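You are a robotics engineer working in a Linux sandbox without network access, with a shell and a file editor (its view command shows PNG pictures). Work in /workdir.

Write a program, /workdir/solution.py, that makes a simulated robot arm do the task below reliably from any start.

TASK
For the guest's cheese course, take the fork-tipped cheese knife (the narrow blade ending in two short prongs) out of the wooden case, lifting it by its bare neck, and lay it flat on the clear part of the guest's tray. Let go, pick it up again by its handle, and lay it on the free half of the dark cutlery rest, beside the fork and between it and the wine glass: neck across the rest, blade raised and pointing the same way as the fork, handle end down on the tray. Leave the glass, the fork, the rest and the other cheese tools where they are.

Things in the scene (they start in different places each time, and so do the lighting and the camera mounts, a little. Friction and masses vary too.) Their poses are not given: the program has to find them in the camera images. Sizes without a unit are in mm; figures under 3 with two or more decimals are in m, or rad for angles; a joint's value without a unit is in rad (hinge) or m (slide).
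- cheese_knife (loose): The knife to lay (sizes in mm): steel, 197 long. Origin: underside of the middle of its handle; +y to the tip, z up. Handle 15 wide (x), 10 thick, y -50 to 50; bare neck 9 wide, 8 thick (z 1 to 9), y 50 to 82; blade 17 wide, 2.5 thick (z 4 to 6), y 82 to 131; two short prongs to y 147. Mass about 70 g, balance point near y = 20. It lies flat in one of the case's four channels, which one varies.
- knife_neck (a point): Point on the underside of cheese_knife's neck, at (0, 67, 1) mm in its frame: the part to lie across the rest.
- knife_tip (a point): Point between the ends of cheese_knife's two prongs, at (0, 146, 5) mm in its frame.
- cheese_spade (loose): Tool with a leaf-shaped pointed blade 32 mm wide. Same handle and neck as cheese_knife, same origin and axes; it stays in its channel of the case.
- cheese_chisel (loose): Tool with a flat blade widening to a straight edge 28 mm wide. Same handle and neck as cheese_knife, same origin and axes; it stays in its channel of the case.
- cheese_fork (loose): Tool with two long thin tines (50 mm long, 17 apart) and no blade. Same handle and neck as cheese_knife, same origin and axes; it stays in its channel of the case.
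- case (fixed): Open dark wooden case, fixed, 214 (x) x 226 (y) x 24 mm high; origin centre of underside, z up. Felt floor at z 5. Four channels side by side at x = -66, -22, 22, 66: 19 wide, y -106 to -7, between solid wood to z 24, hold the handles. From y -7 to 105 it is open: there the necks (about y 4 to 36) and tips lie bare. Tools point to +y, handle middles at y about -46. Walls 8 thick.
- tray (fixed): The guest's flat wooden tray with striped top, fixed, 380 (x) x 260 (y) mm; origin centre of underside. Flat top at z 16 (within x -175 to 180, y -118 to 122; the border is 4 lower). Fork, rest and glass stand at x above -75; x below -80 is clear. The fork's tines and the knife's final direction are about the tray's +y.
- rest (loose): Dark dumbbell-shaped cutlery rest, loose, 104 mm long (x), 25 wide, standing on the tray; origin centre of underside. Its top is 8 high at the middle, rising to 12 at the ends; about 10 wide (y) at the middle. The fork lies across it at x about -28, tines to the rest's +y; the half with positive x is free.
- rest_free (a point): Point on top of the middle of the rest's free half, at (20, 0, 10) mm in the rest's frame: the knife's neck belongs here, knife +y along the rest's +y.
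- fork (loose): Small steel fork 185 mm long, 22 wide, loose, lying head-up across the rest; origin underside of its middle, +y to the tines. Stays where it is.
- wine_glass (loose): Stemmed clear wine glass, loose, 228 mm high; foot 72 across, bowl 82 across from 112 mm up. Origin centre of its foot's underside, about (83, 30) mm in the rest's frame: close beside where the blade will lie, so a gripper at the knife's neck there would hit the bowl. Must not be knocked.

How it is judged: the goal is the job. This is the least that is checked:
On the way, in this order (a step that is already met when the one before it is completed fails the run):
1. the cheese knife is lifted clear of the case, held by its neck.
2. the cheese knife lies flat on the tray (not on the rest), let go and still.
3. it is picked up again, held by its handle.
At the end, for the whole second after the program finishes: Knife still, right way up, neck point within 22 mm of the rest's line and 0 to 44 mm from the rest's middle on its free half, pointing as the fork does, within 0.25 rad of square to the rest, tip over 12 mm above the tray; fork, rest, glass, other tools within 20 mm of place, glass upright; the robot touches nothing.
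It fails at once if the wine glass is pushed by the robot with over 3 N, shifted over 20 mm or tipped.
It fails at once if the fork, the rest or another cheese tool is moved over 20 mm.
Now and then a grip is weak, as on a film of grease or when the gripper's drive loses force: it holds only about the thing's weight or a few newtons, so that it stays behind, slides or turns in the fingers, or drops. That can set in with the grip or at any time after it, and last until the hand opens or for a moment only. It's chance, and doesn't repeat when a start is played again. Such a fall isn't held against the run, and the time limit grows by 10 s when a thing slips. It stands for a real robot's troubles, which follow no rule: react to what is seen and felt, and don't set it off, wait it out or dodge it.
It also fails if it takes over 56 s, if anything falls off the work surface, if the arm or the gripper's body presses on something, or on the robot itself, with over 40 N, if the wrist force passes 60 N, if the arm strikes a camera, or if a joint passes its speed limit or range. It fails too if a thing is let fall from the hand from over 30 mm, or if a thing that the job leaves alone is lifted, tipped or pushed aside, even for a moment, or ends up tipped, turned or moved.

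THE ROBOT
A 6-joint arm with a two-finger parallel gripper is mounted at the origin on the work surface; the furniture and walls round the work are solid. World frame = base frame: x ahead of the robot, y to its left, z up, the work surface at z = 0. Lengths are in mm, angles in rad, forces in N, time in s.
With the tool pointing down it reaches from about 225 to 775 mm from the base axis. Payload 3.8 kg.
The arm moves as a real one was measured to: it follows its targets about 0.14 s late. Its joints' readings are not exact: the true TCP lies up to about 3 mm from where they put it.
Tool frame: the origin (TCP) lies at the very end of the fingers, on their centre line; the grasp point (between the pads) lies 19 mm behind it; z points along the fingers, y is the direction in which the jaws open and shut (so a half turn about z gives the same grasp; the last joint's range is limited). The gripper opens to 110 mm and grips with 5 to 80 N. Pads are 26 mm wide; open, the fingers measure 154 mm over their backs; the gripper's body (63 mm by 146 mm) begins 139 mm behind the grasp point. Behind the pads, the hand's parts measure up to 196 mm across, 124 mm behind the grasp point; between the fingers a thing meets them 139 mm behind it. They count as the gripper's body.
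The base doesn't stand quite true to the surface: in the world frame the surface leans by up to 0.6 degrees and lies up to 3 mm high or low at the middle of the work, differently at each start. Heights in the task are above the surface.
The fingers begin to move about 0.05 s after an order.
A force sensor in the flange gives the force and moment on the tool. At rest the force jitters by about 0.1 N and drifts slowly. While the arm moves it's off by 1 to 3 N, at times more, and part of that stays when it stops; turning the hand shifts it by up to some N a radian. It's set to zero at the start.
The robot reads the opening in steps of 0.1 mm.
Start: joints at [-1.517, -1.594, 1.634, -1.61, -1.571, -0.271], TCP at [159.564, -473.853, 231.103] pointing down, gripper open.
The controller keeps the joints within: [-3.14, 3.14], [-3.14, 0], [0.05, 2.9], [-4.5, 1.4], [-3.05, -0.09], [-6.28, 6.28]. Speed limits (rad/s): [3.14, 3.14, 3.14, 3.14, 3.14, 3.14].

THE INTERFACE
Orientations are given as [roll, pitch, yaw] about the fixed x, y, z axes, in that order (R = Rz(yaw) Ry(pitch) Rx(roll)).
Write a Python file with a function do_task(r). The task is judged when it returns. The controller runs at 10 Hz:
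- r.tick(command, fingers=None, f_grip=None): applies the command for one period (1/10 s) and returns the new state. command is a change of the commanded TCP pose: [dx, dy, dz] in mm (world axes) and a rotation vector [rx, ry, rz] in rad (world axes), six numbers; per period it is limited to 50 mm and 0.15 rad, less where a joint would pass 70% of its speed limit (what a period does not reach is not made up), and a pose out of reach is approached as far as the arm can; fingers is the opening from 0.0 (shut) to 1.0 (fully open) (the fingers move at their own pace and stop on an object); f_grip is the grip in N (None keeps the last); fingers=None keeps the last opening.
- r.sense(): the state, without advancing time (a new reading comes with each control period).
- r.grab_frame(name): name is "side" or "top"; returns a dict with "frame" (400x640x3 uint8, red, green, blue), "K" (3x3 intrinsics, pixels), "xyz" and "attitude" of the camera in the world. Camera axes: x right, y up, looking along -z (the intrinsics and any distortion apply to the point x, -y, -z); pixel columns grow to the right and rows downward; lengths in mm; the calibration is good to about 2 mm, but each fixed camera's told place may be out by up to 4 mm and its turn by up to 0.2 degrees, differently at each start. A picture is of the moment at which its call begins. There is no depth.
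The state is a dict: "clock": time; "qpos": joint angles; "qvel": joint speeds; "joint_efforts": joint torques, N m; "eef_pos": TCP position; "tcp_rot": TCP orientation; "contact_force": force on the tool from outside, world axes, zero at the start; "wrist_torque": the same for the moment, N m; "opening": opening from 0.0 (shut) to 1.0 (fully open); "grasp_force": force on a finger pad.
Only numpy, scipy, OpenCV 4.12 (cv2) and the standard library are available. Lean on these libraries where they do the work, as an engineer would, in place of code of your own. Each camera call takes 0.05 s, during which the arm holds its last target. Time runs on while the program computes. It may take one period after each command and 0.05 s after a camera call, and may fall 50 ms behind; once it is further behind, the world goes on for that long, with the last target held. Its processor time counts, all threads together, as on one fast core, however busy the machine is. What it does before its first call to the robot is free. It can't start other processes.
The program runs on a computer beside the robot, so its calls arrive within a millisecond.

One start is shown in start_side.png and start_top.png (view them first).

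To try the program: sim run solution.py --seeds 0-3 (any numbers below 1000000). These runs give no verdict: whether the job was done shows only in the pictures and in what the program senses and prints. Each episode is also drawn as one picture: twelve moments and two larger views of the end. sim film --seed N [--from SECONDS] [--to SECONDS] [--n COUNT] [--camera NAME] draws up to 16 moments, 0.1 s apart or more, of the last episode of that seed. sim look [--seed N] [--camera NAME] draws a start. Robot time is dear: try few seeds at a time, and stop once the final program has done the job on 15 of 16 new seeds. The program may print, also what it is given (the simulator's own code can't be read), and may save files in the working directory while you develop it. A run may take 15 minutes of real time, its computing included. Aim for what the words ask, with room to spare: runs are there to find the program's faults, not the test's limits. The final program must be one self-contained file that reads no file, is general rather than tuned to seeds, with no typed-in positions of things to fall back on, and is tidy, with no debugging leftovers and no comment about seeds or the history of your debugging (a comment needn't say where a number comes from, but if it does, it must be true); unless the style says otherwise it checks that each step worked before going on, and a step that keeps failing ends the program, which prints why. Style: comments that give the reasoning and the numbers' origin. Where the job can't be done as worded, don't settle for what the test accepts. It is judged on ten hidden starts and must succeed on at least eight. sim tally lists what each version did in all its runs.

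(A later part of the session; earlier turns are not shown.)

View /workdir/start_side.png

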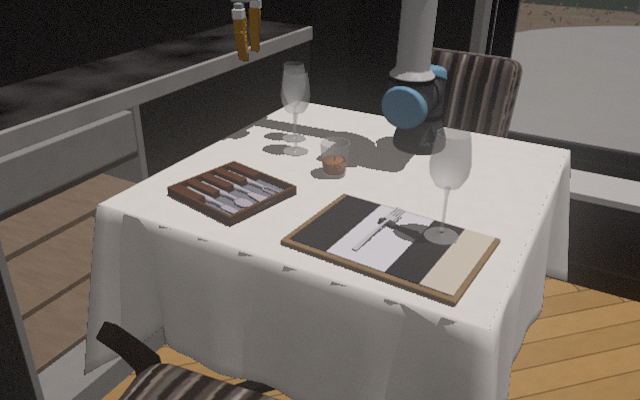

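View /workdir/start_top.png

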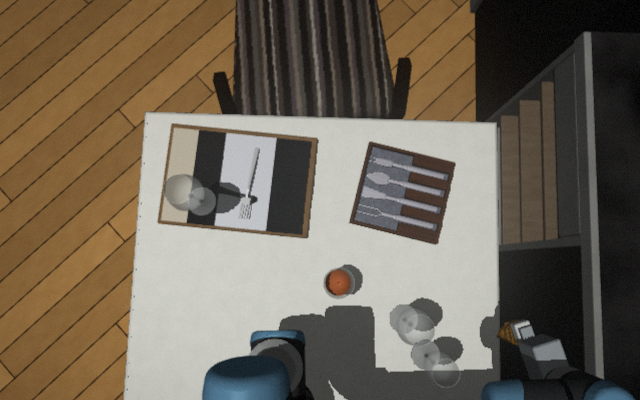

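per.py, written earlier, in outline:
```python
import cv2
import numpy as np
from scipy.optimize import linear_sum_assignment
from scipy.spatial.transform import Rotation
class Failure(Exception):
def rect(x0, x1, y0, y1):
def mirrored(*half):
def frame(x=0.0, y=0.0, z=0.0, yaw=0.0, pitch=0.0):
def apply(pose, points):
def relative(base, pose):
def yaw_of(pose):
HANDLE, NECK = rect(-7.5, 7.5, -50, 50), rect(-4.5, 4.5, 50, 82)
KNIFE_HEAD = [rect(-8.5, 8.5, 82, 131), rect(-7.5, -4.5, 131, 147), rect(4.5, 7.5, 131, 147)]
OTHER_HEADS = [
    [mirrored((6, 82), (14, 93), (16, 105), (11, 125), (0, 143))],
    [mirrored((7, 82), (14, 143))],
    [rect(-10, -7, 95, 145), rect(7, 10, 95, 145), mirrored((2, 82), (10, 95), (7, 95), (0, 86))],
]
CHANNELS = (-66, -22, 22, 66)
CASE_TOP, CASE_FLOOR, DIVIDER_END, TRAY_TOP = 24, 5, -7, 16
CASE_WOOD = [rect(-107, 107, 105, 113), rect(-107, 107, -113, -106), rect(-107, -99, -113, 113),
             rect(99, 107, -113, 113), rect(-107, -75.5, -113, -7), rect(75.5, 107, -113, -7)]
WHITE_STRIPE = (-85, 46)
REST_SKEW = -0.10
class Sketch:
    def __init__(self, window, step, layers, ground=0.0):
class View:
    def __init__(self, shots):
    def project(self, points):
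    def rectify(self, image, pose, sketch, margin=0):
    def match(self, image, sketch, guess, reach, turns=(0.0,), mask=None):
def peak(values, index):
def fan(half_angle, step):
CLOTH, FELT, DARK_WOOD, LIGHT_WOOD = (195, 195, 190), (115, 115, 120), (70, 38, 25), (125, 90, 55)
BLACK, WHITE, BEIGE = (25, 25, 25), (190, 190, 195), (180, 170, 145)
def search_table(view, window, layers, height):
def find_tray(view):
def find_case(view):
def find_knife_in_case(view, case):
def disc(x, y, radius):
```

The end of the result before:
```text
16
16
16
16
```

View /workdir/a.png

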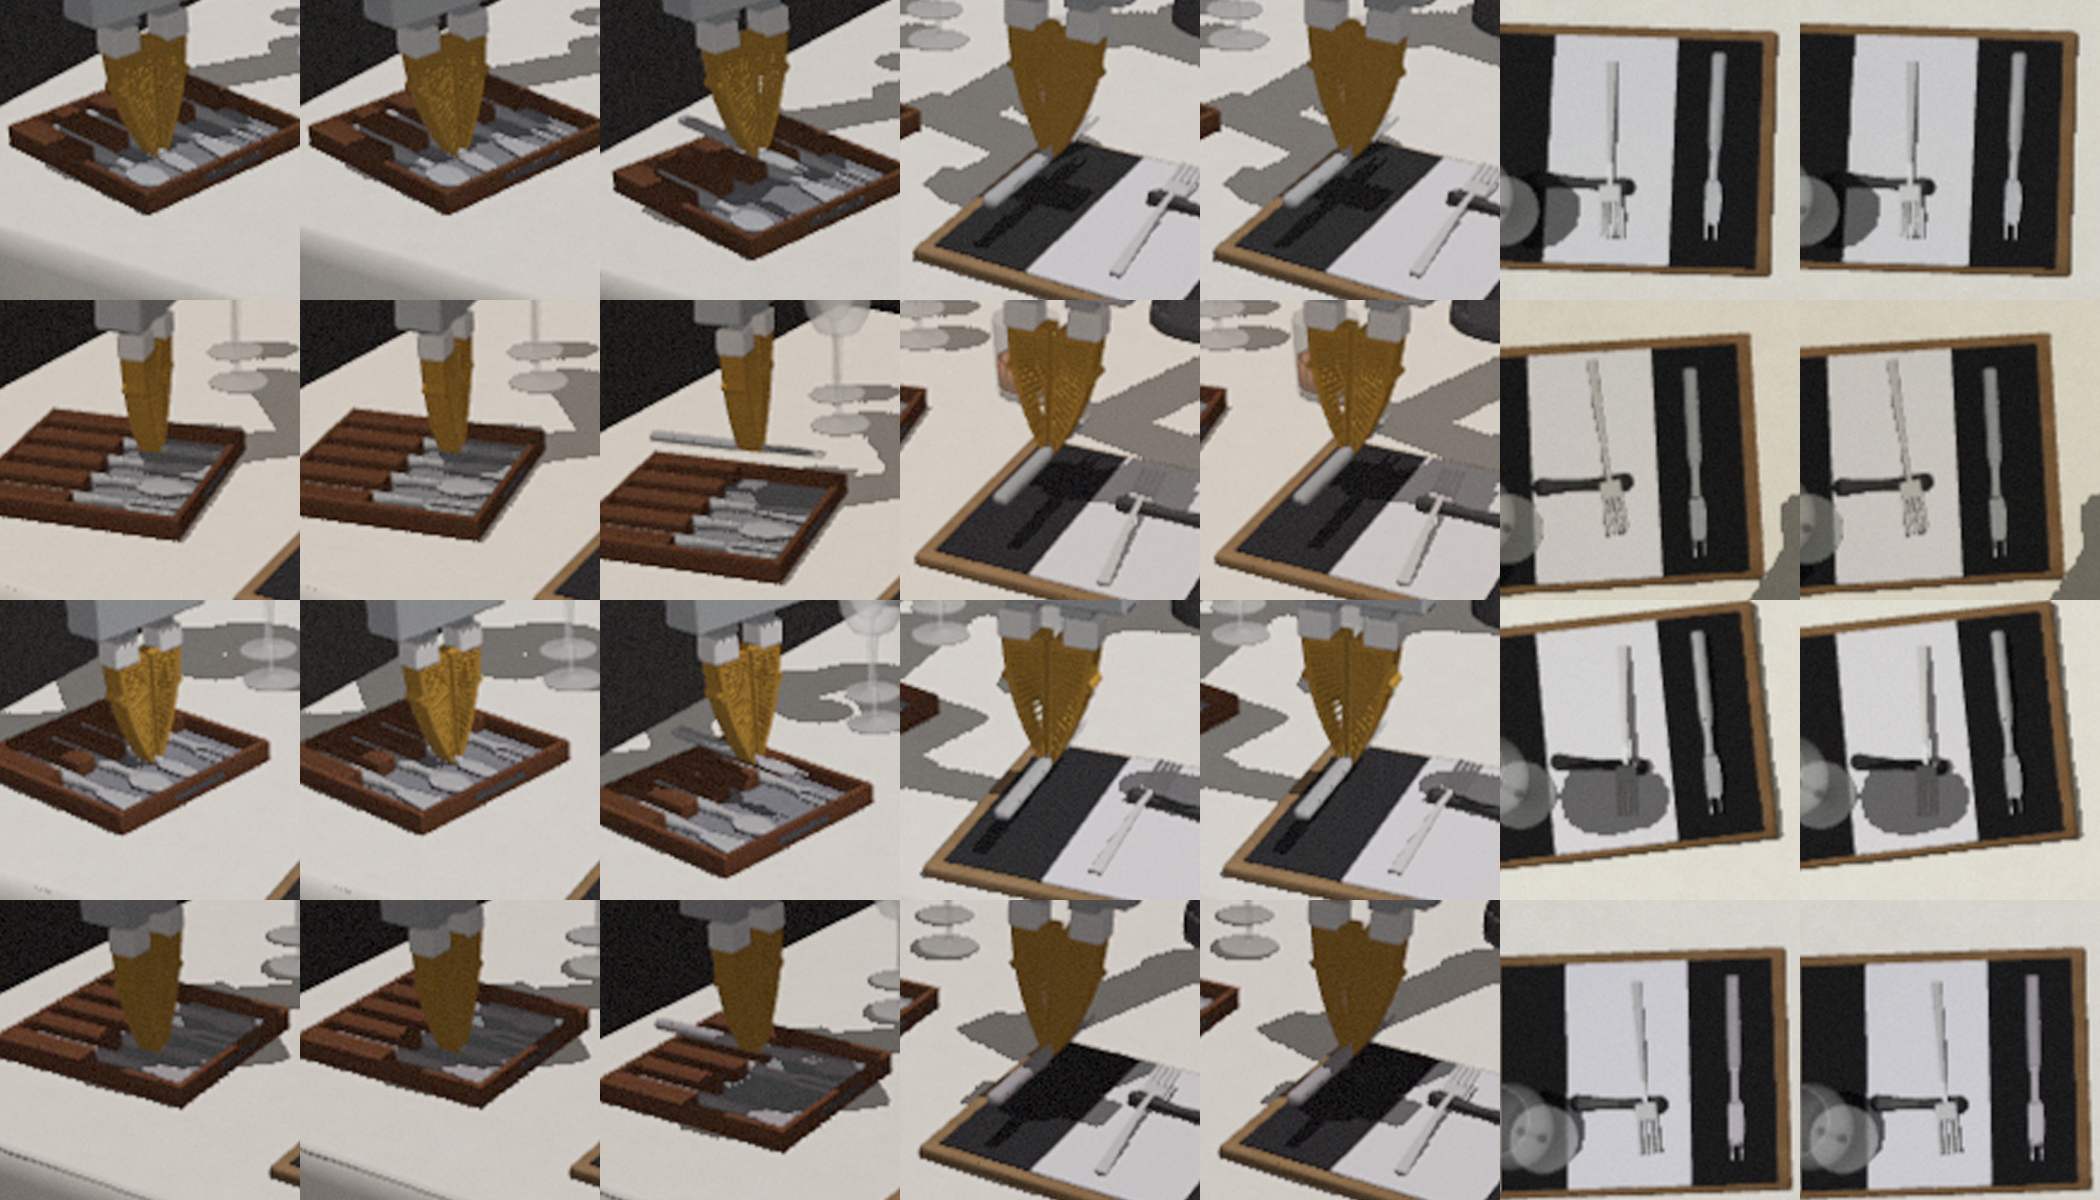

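```bash
cd /workdir; cat > v5.py <<'E'
from per import *
import pickle,sys
np.set_printoptions(precision=2,suppress=True,linewidth=200)
X=[]
for n in sys.argv[1:]:
    L,S=pickle.load(open(f'd/r{n}.pkl','rb'))
    t0=S[5][1]['clock']
    print(n)
    for s in L:
        if t0-1.3<s['clock']<t0+(4.5 if n in sys.argv[1:3] else 1.5):
            y=s['tcp_rot'][2];Rm=np.array([[np.sin(y),np.cos(y),0],[-np.cos(y),np.sin(y),0],[0,0,1]])
            F=s['contact_force']@Rm;T=s['wrist_torque']@Rm*1000
            print('%.2f z %.1f gap %.1f g %.1f'%(s['clock'],s['eef_pos'][2],s['opening']*110,s['grasp_force']),F,T.round(0),round(T[0]-42*F[1]))
E
python3 v5.py 34913 36231 33325 33757
```

```text
34913
9.30 z 6.1 gap 30.0 g 1.4 [ 2.5 -0.6  3. ] [164. 362.   9.] 189
9.40 z 7.0 gap 30.0 g 0.0 [ 4.14 -0.94 -0.16] [ -34. -144.  -13.] 6
9.50 z 7.4 gap 30.0 g 0.0 [ 4.02 -1.07 -0.66] [ -44. -168.    3.] 1
9.60 z 7.5 gap 30.0 g 0.0 [ 4.12 -1.16 -0.41] [ -52. -136.    9.] -3
9.70 z 7.5 gap 21.0 g 0.0 [ 4.07 -1.31 -0.38] [ -43. -151.   -1.] 12
9.80 z 7.3 gap 7.5 g 10.0 [-2.36 -0.91  1.91] [  65. 2024.  -96.] 103
9.90 z 7.3 gap 7.5 g 10.0 [-2.24 -0.9   1.77] [  63. 1992.  -98.] 101
10.00 z 7.3 gap 7.5 g 10.0 [-2.04 -1.08  1.87] [  68. 1991.  -82.] 113
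10.10 z 7.3 gap 7.5 g 10.0 [-2.21 -1.13  1.96] [  72. 1995.  -92.] 119
10.20 z 7.3 gap 7.5 g 10.0 [-2.14 -1.12  1.91] [  51. 1991.  -95.] 98
10.30 z 7.3 gap 7.5 g 10.0 [-2.11 -1.08  2.  ] [  97. 2003.  -86.] 142
10.40 z 7.2 gap 6.2 g 40.0 [-4.73 -0.93  3.02] [  48. 2782. -254.] 88
10.50 z 7.2 gap 6.2 g 40.0 [-4.63 -0.83  3.09] [  54. 2791. -263.] 89
10.60 z 7.2 gap 6.2 g 40.0 [-4.46 -0.79  3.21] [  62. 2784. -251.] 95
10.80 z 7.5 gap 6.2 g 40.0 [-4.2  -1.69  0.19] [-130. 2609. -227.] -59
10.90 z 9.5 gap 6.2 g 40.0 [-2.28 -0.74 -3.05] [  63. 2083. -197.] 94
11.00 z 15.2 gap 6.2 g 40.0 [-2.41 -0.53 -4.03] [  97. 2145. -195.] 119
11.10 z 23.7 gap 6.2 g 40.0 [-2.42 -1.74 -3.19] [  69. 2033. -183.] 142
11.20 z 34.3 gap 6.2 g 40.0 [ 3.52 -0.55 -1.78] [ -17. -184.   -5.] 7
11.30 z 44.0 gap 6.2 g 40.0 [ 3.48 -1.28 -0.74] [   2. -133.   -5.] 56
11.40 z 51.6 gap 6.2 g 40.0 [ 4.12 -1.   -0.65] [   7. -150.   -3.] 49
11.50 z 55.8 gap 6.2 g 40.0 [ 3.9  -0.84 -1.51] [  -6. -161.    8.] 30
11.60 z 57.1 gap 6.2 g 40.0 [ 3.91 -0.59 -1.06] [  11. -142.   -2.] 36
11.70 z 57.4 gap 6.2 g 40.0 [ 4.11 -0.69 -1.34] [   7. -154.   -3.] 36
11.80 z 57.5 gap 6.2 g 40.0 [ 4.39 -0.51 -1.12] [  -0. -154.  -18.] 21
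12.00 z 57.5 gap 6.2 g 40.0 [ 4.43 -1.09 -1.48] [ -38. -180.  -12.] 8
12.10 z 57.5 gap 6.2 g 40.0 [ 4.21 -1.53 -1.29] [ -83. -167.   -9.] -19
12.20 z 57.4 gap 6.2 g 40.0 [ 4.04 -1.5  -0.66] [ -83. -171.   -4.] -20
12.30 z 57.5 gap 6.2 g 40.0 [ 3.22 -1.15 -1.44] [ -81. -154.   -5.] -33
12.40 z 57.5 gap 6.2 g 40.0 [ 2.27 -1.24 -2.12] [ -84. -123.   -7.] -32
12.50 z 57.5 gap 6.2 g 40.0 [ 2.98 -0.5  -1.05] [ -71. -123.  -10.] -50
12.60 z 57.6 gap 6.2 g 40.0 [ 2.35 -0.43 -0.58] [-50. -71.  -2.] -32
12.70 z 57.6 gap 6.2 g 40.0 [ 1.15 -1.48 -0.95] [-44. -55.  -9.] 18
12.80 z 57.6 gap 6.2 g 40.0 [ 0.52 -0.02 -1.21] [-18. -27.  -3.] -17
12.90 z 57.7 gap 6.2 g 40.0 [-0.76 -0.13 -1.59] [-6.  2.  7.] -1
13.00 z 57.7 gap 6.2 g 40.0 [-0.64  0.13 -0.42] [ 43.  20. -10.] 38
13.10 z 57.7 gap 6.2 g 40.0 [-1.1   1.86 -1.87] [67. 50.  2.] -11
13.20 z 57.8 gap 6.2 g 40.0 [-2.81  1.8  -0.75] [79. 94.  0.] 3
13.30 z 57.8 gap 6.2 g 40.0 [-2.68  2.28 -1.59] [144. 106. -13.] 48
13.40 z 57.8 gap 6.2 g 40.0 [-3.49  4.43 -1.24] [212. 125. -19.] 26
13.50 z 57.8 gap 6.2 g 40.0 [-3.13  4.9  -0.83] [182.  90. -47.] -23
13.60 z 57.9 gap 6.2 g 40.0 [-3.79  5.36 -1.49] [213. 106. -41.] -12
13.70 z 57.9 gap 6.2 g 40.0 [-4.3   5.94 -1.45] [237. 119. -19.] -13
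13.80 z 58.0 gap 6.2 g 40.0 [-4.83  6.58 -0.1 ] [256. 103. -41.] -20
13.90 z 57.9 gap 6.2 g 40.0 [-4.26  8.52 -0.97] [309.  72. -58.] -49
14.00 z 57.9 gap 6.2 g 40.0 [-3.03  7.35 -0.54] [290.  61. -54.] -19
14.10 z 58.0 gap 6.2 g 40.0 [-3.56  8.61 -0.05] [319.  73. -57.] -42
14.20 z 58.0 gap 6.2 g 40.0 [-3.67  8.76 -1.16] [322.  60. -71.] -46
14.30 z 58.0 gap 6.2 g 40.0 [-3.65  8.91 -0.97] [342.  89. -73.] -32
14.40 z 58.0 gap 6.2 g 40.0 [-4.54  8.46 -1.12] [317. 138. -70.] -38
14.50 z 58.0 gap 6.2 g 40.0 [-4.32  8.67 -0.94] [330. 169. -62.] -34
14.70 z 57.4 gap 6.2 g 40.0 [-4.4   8.67 -0.58] [326. 144. -53.] -39
14.80 z 53.5 gap 6.2 g 40.0 [-4.26  8.53  0.21] [297. 147. -66.] -61
14.90 z 45.2 gap 6.2 g 40.0 [-4.19  8.92 -0.78] [328. 133. -69.] -47
15.00 z 35.8 gap 6.2 g 40.0 [-3.9   9.3  -1.88] [335. 121. -82.] -56
36231
9.78 z 6.1 gap 30.0 g 0.0 [-0.52  0.19  0.69] [15.  2. 12.] 7
9.88 z 6.5 gap 30.0 g 0.0 [-0.74  0.26  0.31] [-20.   0.  23.] -31
9.98 z 6.5 gap 30.0 g 0.0 [-0.81  0.4   0.16] [-26.  15.   6.] -43
10.08 z 6.6 gap 21.0 g 0.0 [-0.71  0.15  0.28] [-1.  7. 25.] -8
10.18 z 6.6 gap 7.0 g 10.0 [-0.6   0.13  0.33] [ -7.  29. -15.] -13
10.28 z 6.6 gap 7.0 g 10.0 [-0.54  0.    0.12] [-12.  23.   5.] -12
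10.38 z 6.6 gap 7.0 g 10.0 [-0.54 -0.03  0.23] [ 7. 21.  8.] 8
10.48 z 6.6 gap 7.0 g 10.0 [-0.67  0.05  0.33] [-13.   8.   5.] -15
10.58 z 6.6 gap 7.0 g 10.0 [-0.56 -0.12  0.27] [ 7. -4.  7.] 12
10.68 z 6.6 gap 7.0 g 10.0 [-0.67 -0.01  0.2 ] [-3.  8. 11.] -3
10.78 z 6.6 gap 6.2 g 40.0 [-0.48  0.21  0.06] [ 3. 14.  6.] -6
10.88 z 6.6 gap 6.2 g 40.0 [-0.36 -0.14  0.32] [ 5. -6. -7.] 11
10.98 z 6.6 gap 6.2 g 40.0 [-0.53  0.01  0.21] [ 7. -0.  1.] 7
11.18 z 6.9 gap 6.2 g 40.0 [-0.43 -0.01 -0.48] [18. -2.  3.] 18
11.28 z 9.1 gap 6.2 g 40.0 [-0.42 -0.55 -1.52] [28. 10. 22.] 51
11.38 z 14.9 gap 6.2 g 40.0 [ 0.57  0.4  -0.93] [ 35. -11.   3.] 18
11.48 z 23.4 gap 6.2 g 40.0 [ 0.08 -0.13 -1.42] [ 14. -12.   4.] 20
11.58 z 33.4 gap 6.2 g 40.0 [ 0.19  0.48 -1.13] [13.  8.  2.] -7
11.68 z 43.0 gap 6.2 g 40.0 [-0.92 -0.56 -1.22] [10.  8. -1.] 34
11.78 z 50.6 gap 6.2 g 40.0 [-0.24 -0.04 -0.88] [14. -2. 21.] 16
11.88 z 54.8 gap 6.2 g 40.0 [-0.15 -0.15 -0.48] [15.  1.  7.] 22
11.98 z 56.1 gap 6.2 g 40.0 [ 0.07 -0.59 -0.95] [14. 10.  4.] 39
12.08 z 56.4 gap 6.2 g 40.0 [ 0.04 -0.73 -0.99] [20.  9. -0.] 50
12.18 z 56.5 gap 6.2 g 40.0 [ 0.   -0.6  -1.06] [14.  8. -5.] 40
12.38 z 56.5 gap 6.2 g 40.0 [-0.19 -0.84 -1.2 ] [-28.  42. -11.] 8
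12.48 z 56.5 gap 6.2 g 40.0 [-0.78 -0.19 -0.27] [-75.  61.  19.] -67
12.58 z 56.5 gap 6.2 g 40.0 [ 0.14  0.25 -0.72] [-70.  64. -16.] -80
12.68 z 56.5 gap 6.2 g 40.0 [-0.51 -0.69 -0.14] [-80.  58.   5.] -50
12.78 z 56.6 gap 6.2 g 40.0 [-0.48 -0.22 -0.94] [-63.  49.  -1.] -54
12.88 z 56.7 gap 6.2 g 40.0 [ 1.17 -0.46 -0.92] [-45.  50. -19.] -25
12.98 z 56.7 gap 6.2 g 40.0 [ 1.05 -1.99 -0.55] [-31.  39. -51.] 53
13.08 z 56.8 gap 6.2 g 40.0 [ 2.55  1.07 -0.95] [ -2.  14. -39.] -47
13.18 z 56.9 gap 6.2 g 40.0 [ 3.05  0.77 -0.65] [  7.  19. -33.] -25
13.28 z 57.0 gap 6.2 g 40.0 [ 4.59  0.2  -0.62] [ 26. -18. -51.] 18
13.38 z 57.0 gap 6.2 g 40.0 [ 4.06  0.3  -1.1 ] [ 37. -35. -69.] 24
13.48 z 57.1 gap 6.2 g 40.0 [ 3.88  0.09 -0.61] [ 34. -51. -68.] 31
13.58 z 57.2 gap 6.2 g 40.0 [ 4.68  0.12 -0.71] [ 35. -67. -83.] 29
13.68 z 57.3 gap 6.2 g 40.0 [ 5.48 -1.23 -1.11] [ 31. -99. -88.] 83
13.78 z 57.3 gap 6.2 g 40.0 [ 5.49 -1.08 -0.9 ] [  -6. -106.  -93.] 40
13.88 z 57.4 gap 6.2 g 40.0 [ 5.74 -2.15 -0.82] [  -7. -124. -100.] 83
13.98 z 57.4 gap 6.2 g 40.0 [ 6.94 -2.27 -0.18] [ -15. -150. -115.] 80
14.08 z 57.4 gap 6.2 g 40.0 [ 7.12 -2.86 -0.35] [ -27. -162. -108.] 93
14.18 z 57.4 gap 6.2 g 40.0 [ 6.66 -3.56 -0.36] [ -23. -121. -116.] 127
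14.28 z 57.4 gap 6.2 g 40.0 [ 6.85 -2.1  -0.65] [  -4.  -52. -105.] 84
14.38 z 57.4 gap 6.2 g 40.0 [ 6.4  -1.81 -0.89] [  22.  -37. -107.] 98
14.58 z 56.9 gap 6.2 g 40.0 [ 6.85 -2.02 -0.39] [  -0.  -23. -117.] 85
14.68 z 53.0 gap 6.2 g 40.0 [ 6.8  -2.6   0.31] [   3.  -30. -121.] 112
14.78 z 44.7 gap 6.2 g 40.0 [ 6.18 -2.6  -0.31] [  19.  -21. -110.] 128
14.88 z 35.3 gap 6.2 g 40.0 [ 6.86 -2.37 -0.87] [  27.  -26. -108.] 127
14.98 z 29.2 gap 6.2 g 40.0 [ 5.91 -2.72 -1.07] [ 29. -25. -99.] 143
15.08 z 27.1 gap 6.2 g 40.0 [ 5.82 -2.37 -0.81] [   3.  -13. -107.] 103
15.18 z 26.4 gap 6.2 g 40.0 [ 5.82 -2.21 -0.43] [  15.  -19. -113.] 108
15.28 z 25.5 gap 6.2 g 40.0 [ 6.41 -2.09 -1.11] [  15.  -16. -114.] 103
15.38 z 24.3 gap 6.2 g 40.0 [ 5.95 -2.71 -0.63] [   6.  -35. -118.] 120
33325
9.68 z 2.4 gap 30.0 g 1.5 [-2.1  -0.41  3.55] [273. 452. -31.] 290
9.78 z 3.4 gap 30.0 g 0.0 [-0.47 -1.48  0.29] [ -7. -27. -11.] 55
9.88 z 3.8 gap 30.0 g 0.0 [-0.65 -1.42 -0.17] [ -6. -10. -10.] 54
9.97 z 3.9 gap 30.0 g 0.0 [-0.38 -1.59 -0.23] [ 10.  -6. -26.] 77
10.07 z 3.9 gap 21.0 g 0.0 [-0.66 -1.52 -0.4 ] [ -3.  -8. -20.] 61
10.18 z 3.8 gap 7.5 g 10.0 [-3.81 -1.16  1.11] [  56. 1143. -123.] 105
10.28 z 3.8 gap 7.5 g 10.0 [-3.79 -1.21  0.76] [  74. 1158. -115.] 125
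10.38 z 3.8 gap 7.5 g 10.0 [-3.96 -1.23  0.97] [  75. 1152. -115.] 127
10.47 z 3.8 gap 7.5 g 10.0 [-3.74 -1.39  0.68] [  76. 1149. -118.] 134
10.57 z 3.8 gap 7.5 g 10.0 [-3.61 -1.31  0.87] [  78. 1154. -115.] 133
10.68 z 3.8 gap 7.5 g 10.0 [-3.59 -1.29  0.87] [  76. 1138. -127.] 130
10.78 z 3.7 gap 6.2 g 40.0 [-6.54 -1.29  2.49] [   6. 2231. -216.] 60
10.88 z 3.7 gap 6.2 g 40.0 [-6.54 -1.64  2.31] [  -3. 2201. -206.] 66
10.97 z 3.7 gap 6.2 g 40.0 [-6.3  -1.52  2.51] [   4. 2199. -208.] 68
11.18 z 4.0 gap 6.2 g 40.0 [-5.46 -2.37 -1.91] [-249. 1877. -195.] -150
11.28 z 6.1 gap 6.2 g 40.0 [-4.93 -0.61 -1.79] [  91. 1507. -140.] 117
11.38 z 11.8 gap 6.2 g 40.0 [-5.32 -2.16 -2.69] [ 111. 1599. -153.] 202
11.47 z 20.3 gap 6.2 g 40.0 [-4.43 -1.61 -2.13] [ 123. 1525. -150.] 191
11.57 z 30.7 gap 6.2 g 40.0 [-0.17 -0.88 -1.72] [ 25. -25. -20.] 62
11.68 z 40.4 gap 6.2 g 40.0 [-0.86 -2.21 -1.2 ] [ 44. -16. -19.] 137
11.78 z 48.0 gap 6.2 g 40.0 [ 0.34 -1.03  0.08] [37. -5. -3.] 80
11.88 z 52.1 gap 6.2 g 40.0 [-0.06 -1.21 -0.22] [ 42.   8. -15.] 93
11.97 z 53.5 gap 6.2 g 40.0 [ 0.09 -1.15 -0.42] [ 34.  -9. -13.] 83
12.07 z 53.8 gap 6.2 g 40.0 [ 0.15 -1.46 -1.04] [ 50. -16. -21.] 111
12.18 z 53.8 gap 6.2 g 40.0 [ 0.07 -1.13 -1.07] [ 42.   7. -23.] 89
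12.38 z 53.8 gap 6.2 g 40.0 [ 0.   -1.28 -1.  ] [ -5.   9. -22.] 49
33757
9.26 z 1.5 gap 30.0 g 1.3 [-1.34  0.44  2.17] [303. 340.   9.] 285
9.36 z 2.5 gap 30.0 g 0.0 [-0.45 -0.43 -0.76] [-17.   9.  10.] 1
9.46 z 2.9 gap 30.0 g 0.0 [-0.5  -0.55 -1.01] [-29.   2.   8.] -6
9.56 z 2.9 gap 30.0 g 0.0 [-0.21 -0.76 -0.78] [-21.  -8.  -7.] 12
9.66 z 3.0 gap 21.0 g 0.0 [-0.15 -0.53 -0.94] [-36.   9.  -9.] -14
9.76 z 3.0 gap 7.0 g 10.0 [ 0.01 -0.68 -0.79] [-11. -22.  -1.] 18
9.86 z 3.0 gap 7.0 g 10.0 [-0.42 -0.68 -0.93] [-37.  -5.   5.] -8
9.96 z 3.0 gap 7.0 g 10.0 [-0.26 -0.71 -0.92] [-35. -10.  11.] -5
10.06 z 3.0 gap 7.0 g 10.0 [-0.28 -0.69 -0.84] [-37.   1.   2.] -8
10.16 z 3.0 gap 7.0 g 10.0 [-0.06 -0.6  -0.95] [-22. -11.   1.] 3
10.26 z 3.0 gap 7.0 g 10.0 [-0.18 -0.85 -0.77] [-31.   4.   4.] 5
10.36 z 3.0 gap 6.2 g 40.0 [-0.06 -0.86 -0.84] [-14. -29.   5.] 22
10.46 z 3.0 gap 6.2 g 40.0 [-0.23 -0.76 -0.81] [ -9. -30.  13.] 23
10.56 z 3.0 gap 6.2 g 40.0 [-0.13 -0.52 -0.91] [-25. -47.  15.] -3
10.76 z 3.2 gap 6.2 g 40.0 [-0.16 -0.62 -2.06] [-11.  -4.  -5.] 15
10.86 z 5.5 gap 6.2 g 40.0 [ 0.36 -0.3  -1.98] [ 24.  -2. -10.] 36
10.96 z 11.2 gap 6.2 g 40.0 [-0.2  -0.34 -2.68] [10.  6. -6.] 24
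11.06 z 19.8 gap 6.2 g 40.0 [-0.39 -0.42 -1.26] [4. 0. 2.] 22
11.16 z 29.8 gap 6.2 g 40.0 [-0.04 -0.58 -2.26] [ 9. -4. -8.] 33
11.26 z 39.4 gap 6.2 g 40.0 [-0.27 -0.46 -2.33] [  2. -17.  -2.] 22
11.36 z 47.0 gap 6.2 g 40.0 [-0.19 -0.34 -1.03] [-5. -2. -8.] 10
11.46 z 51.2 gap 6.2 g 40.0 [-0.29 -0.63 -1.95] [7. 0. 3.] 33
11.56 z 52.5 gap 6.2 g 40.0 [-0.21 -0.64 -2.38] [12. 14. -0.] 39
11.66 z 52.8 gap 6.2 g 40.0 [-0.26 -0.51 -2.16] [15.  2.  4.] 37
11.76 z 52.9 gap 6.2 g 40.0 [-0.39 -0.56 -2.47] [24. -4. 11.] 48
11.96 z 52.9 gap 6.2 g 40.0 [ 0.01 -0.52 -2.38] [-26.   9.  -2.] -4
```

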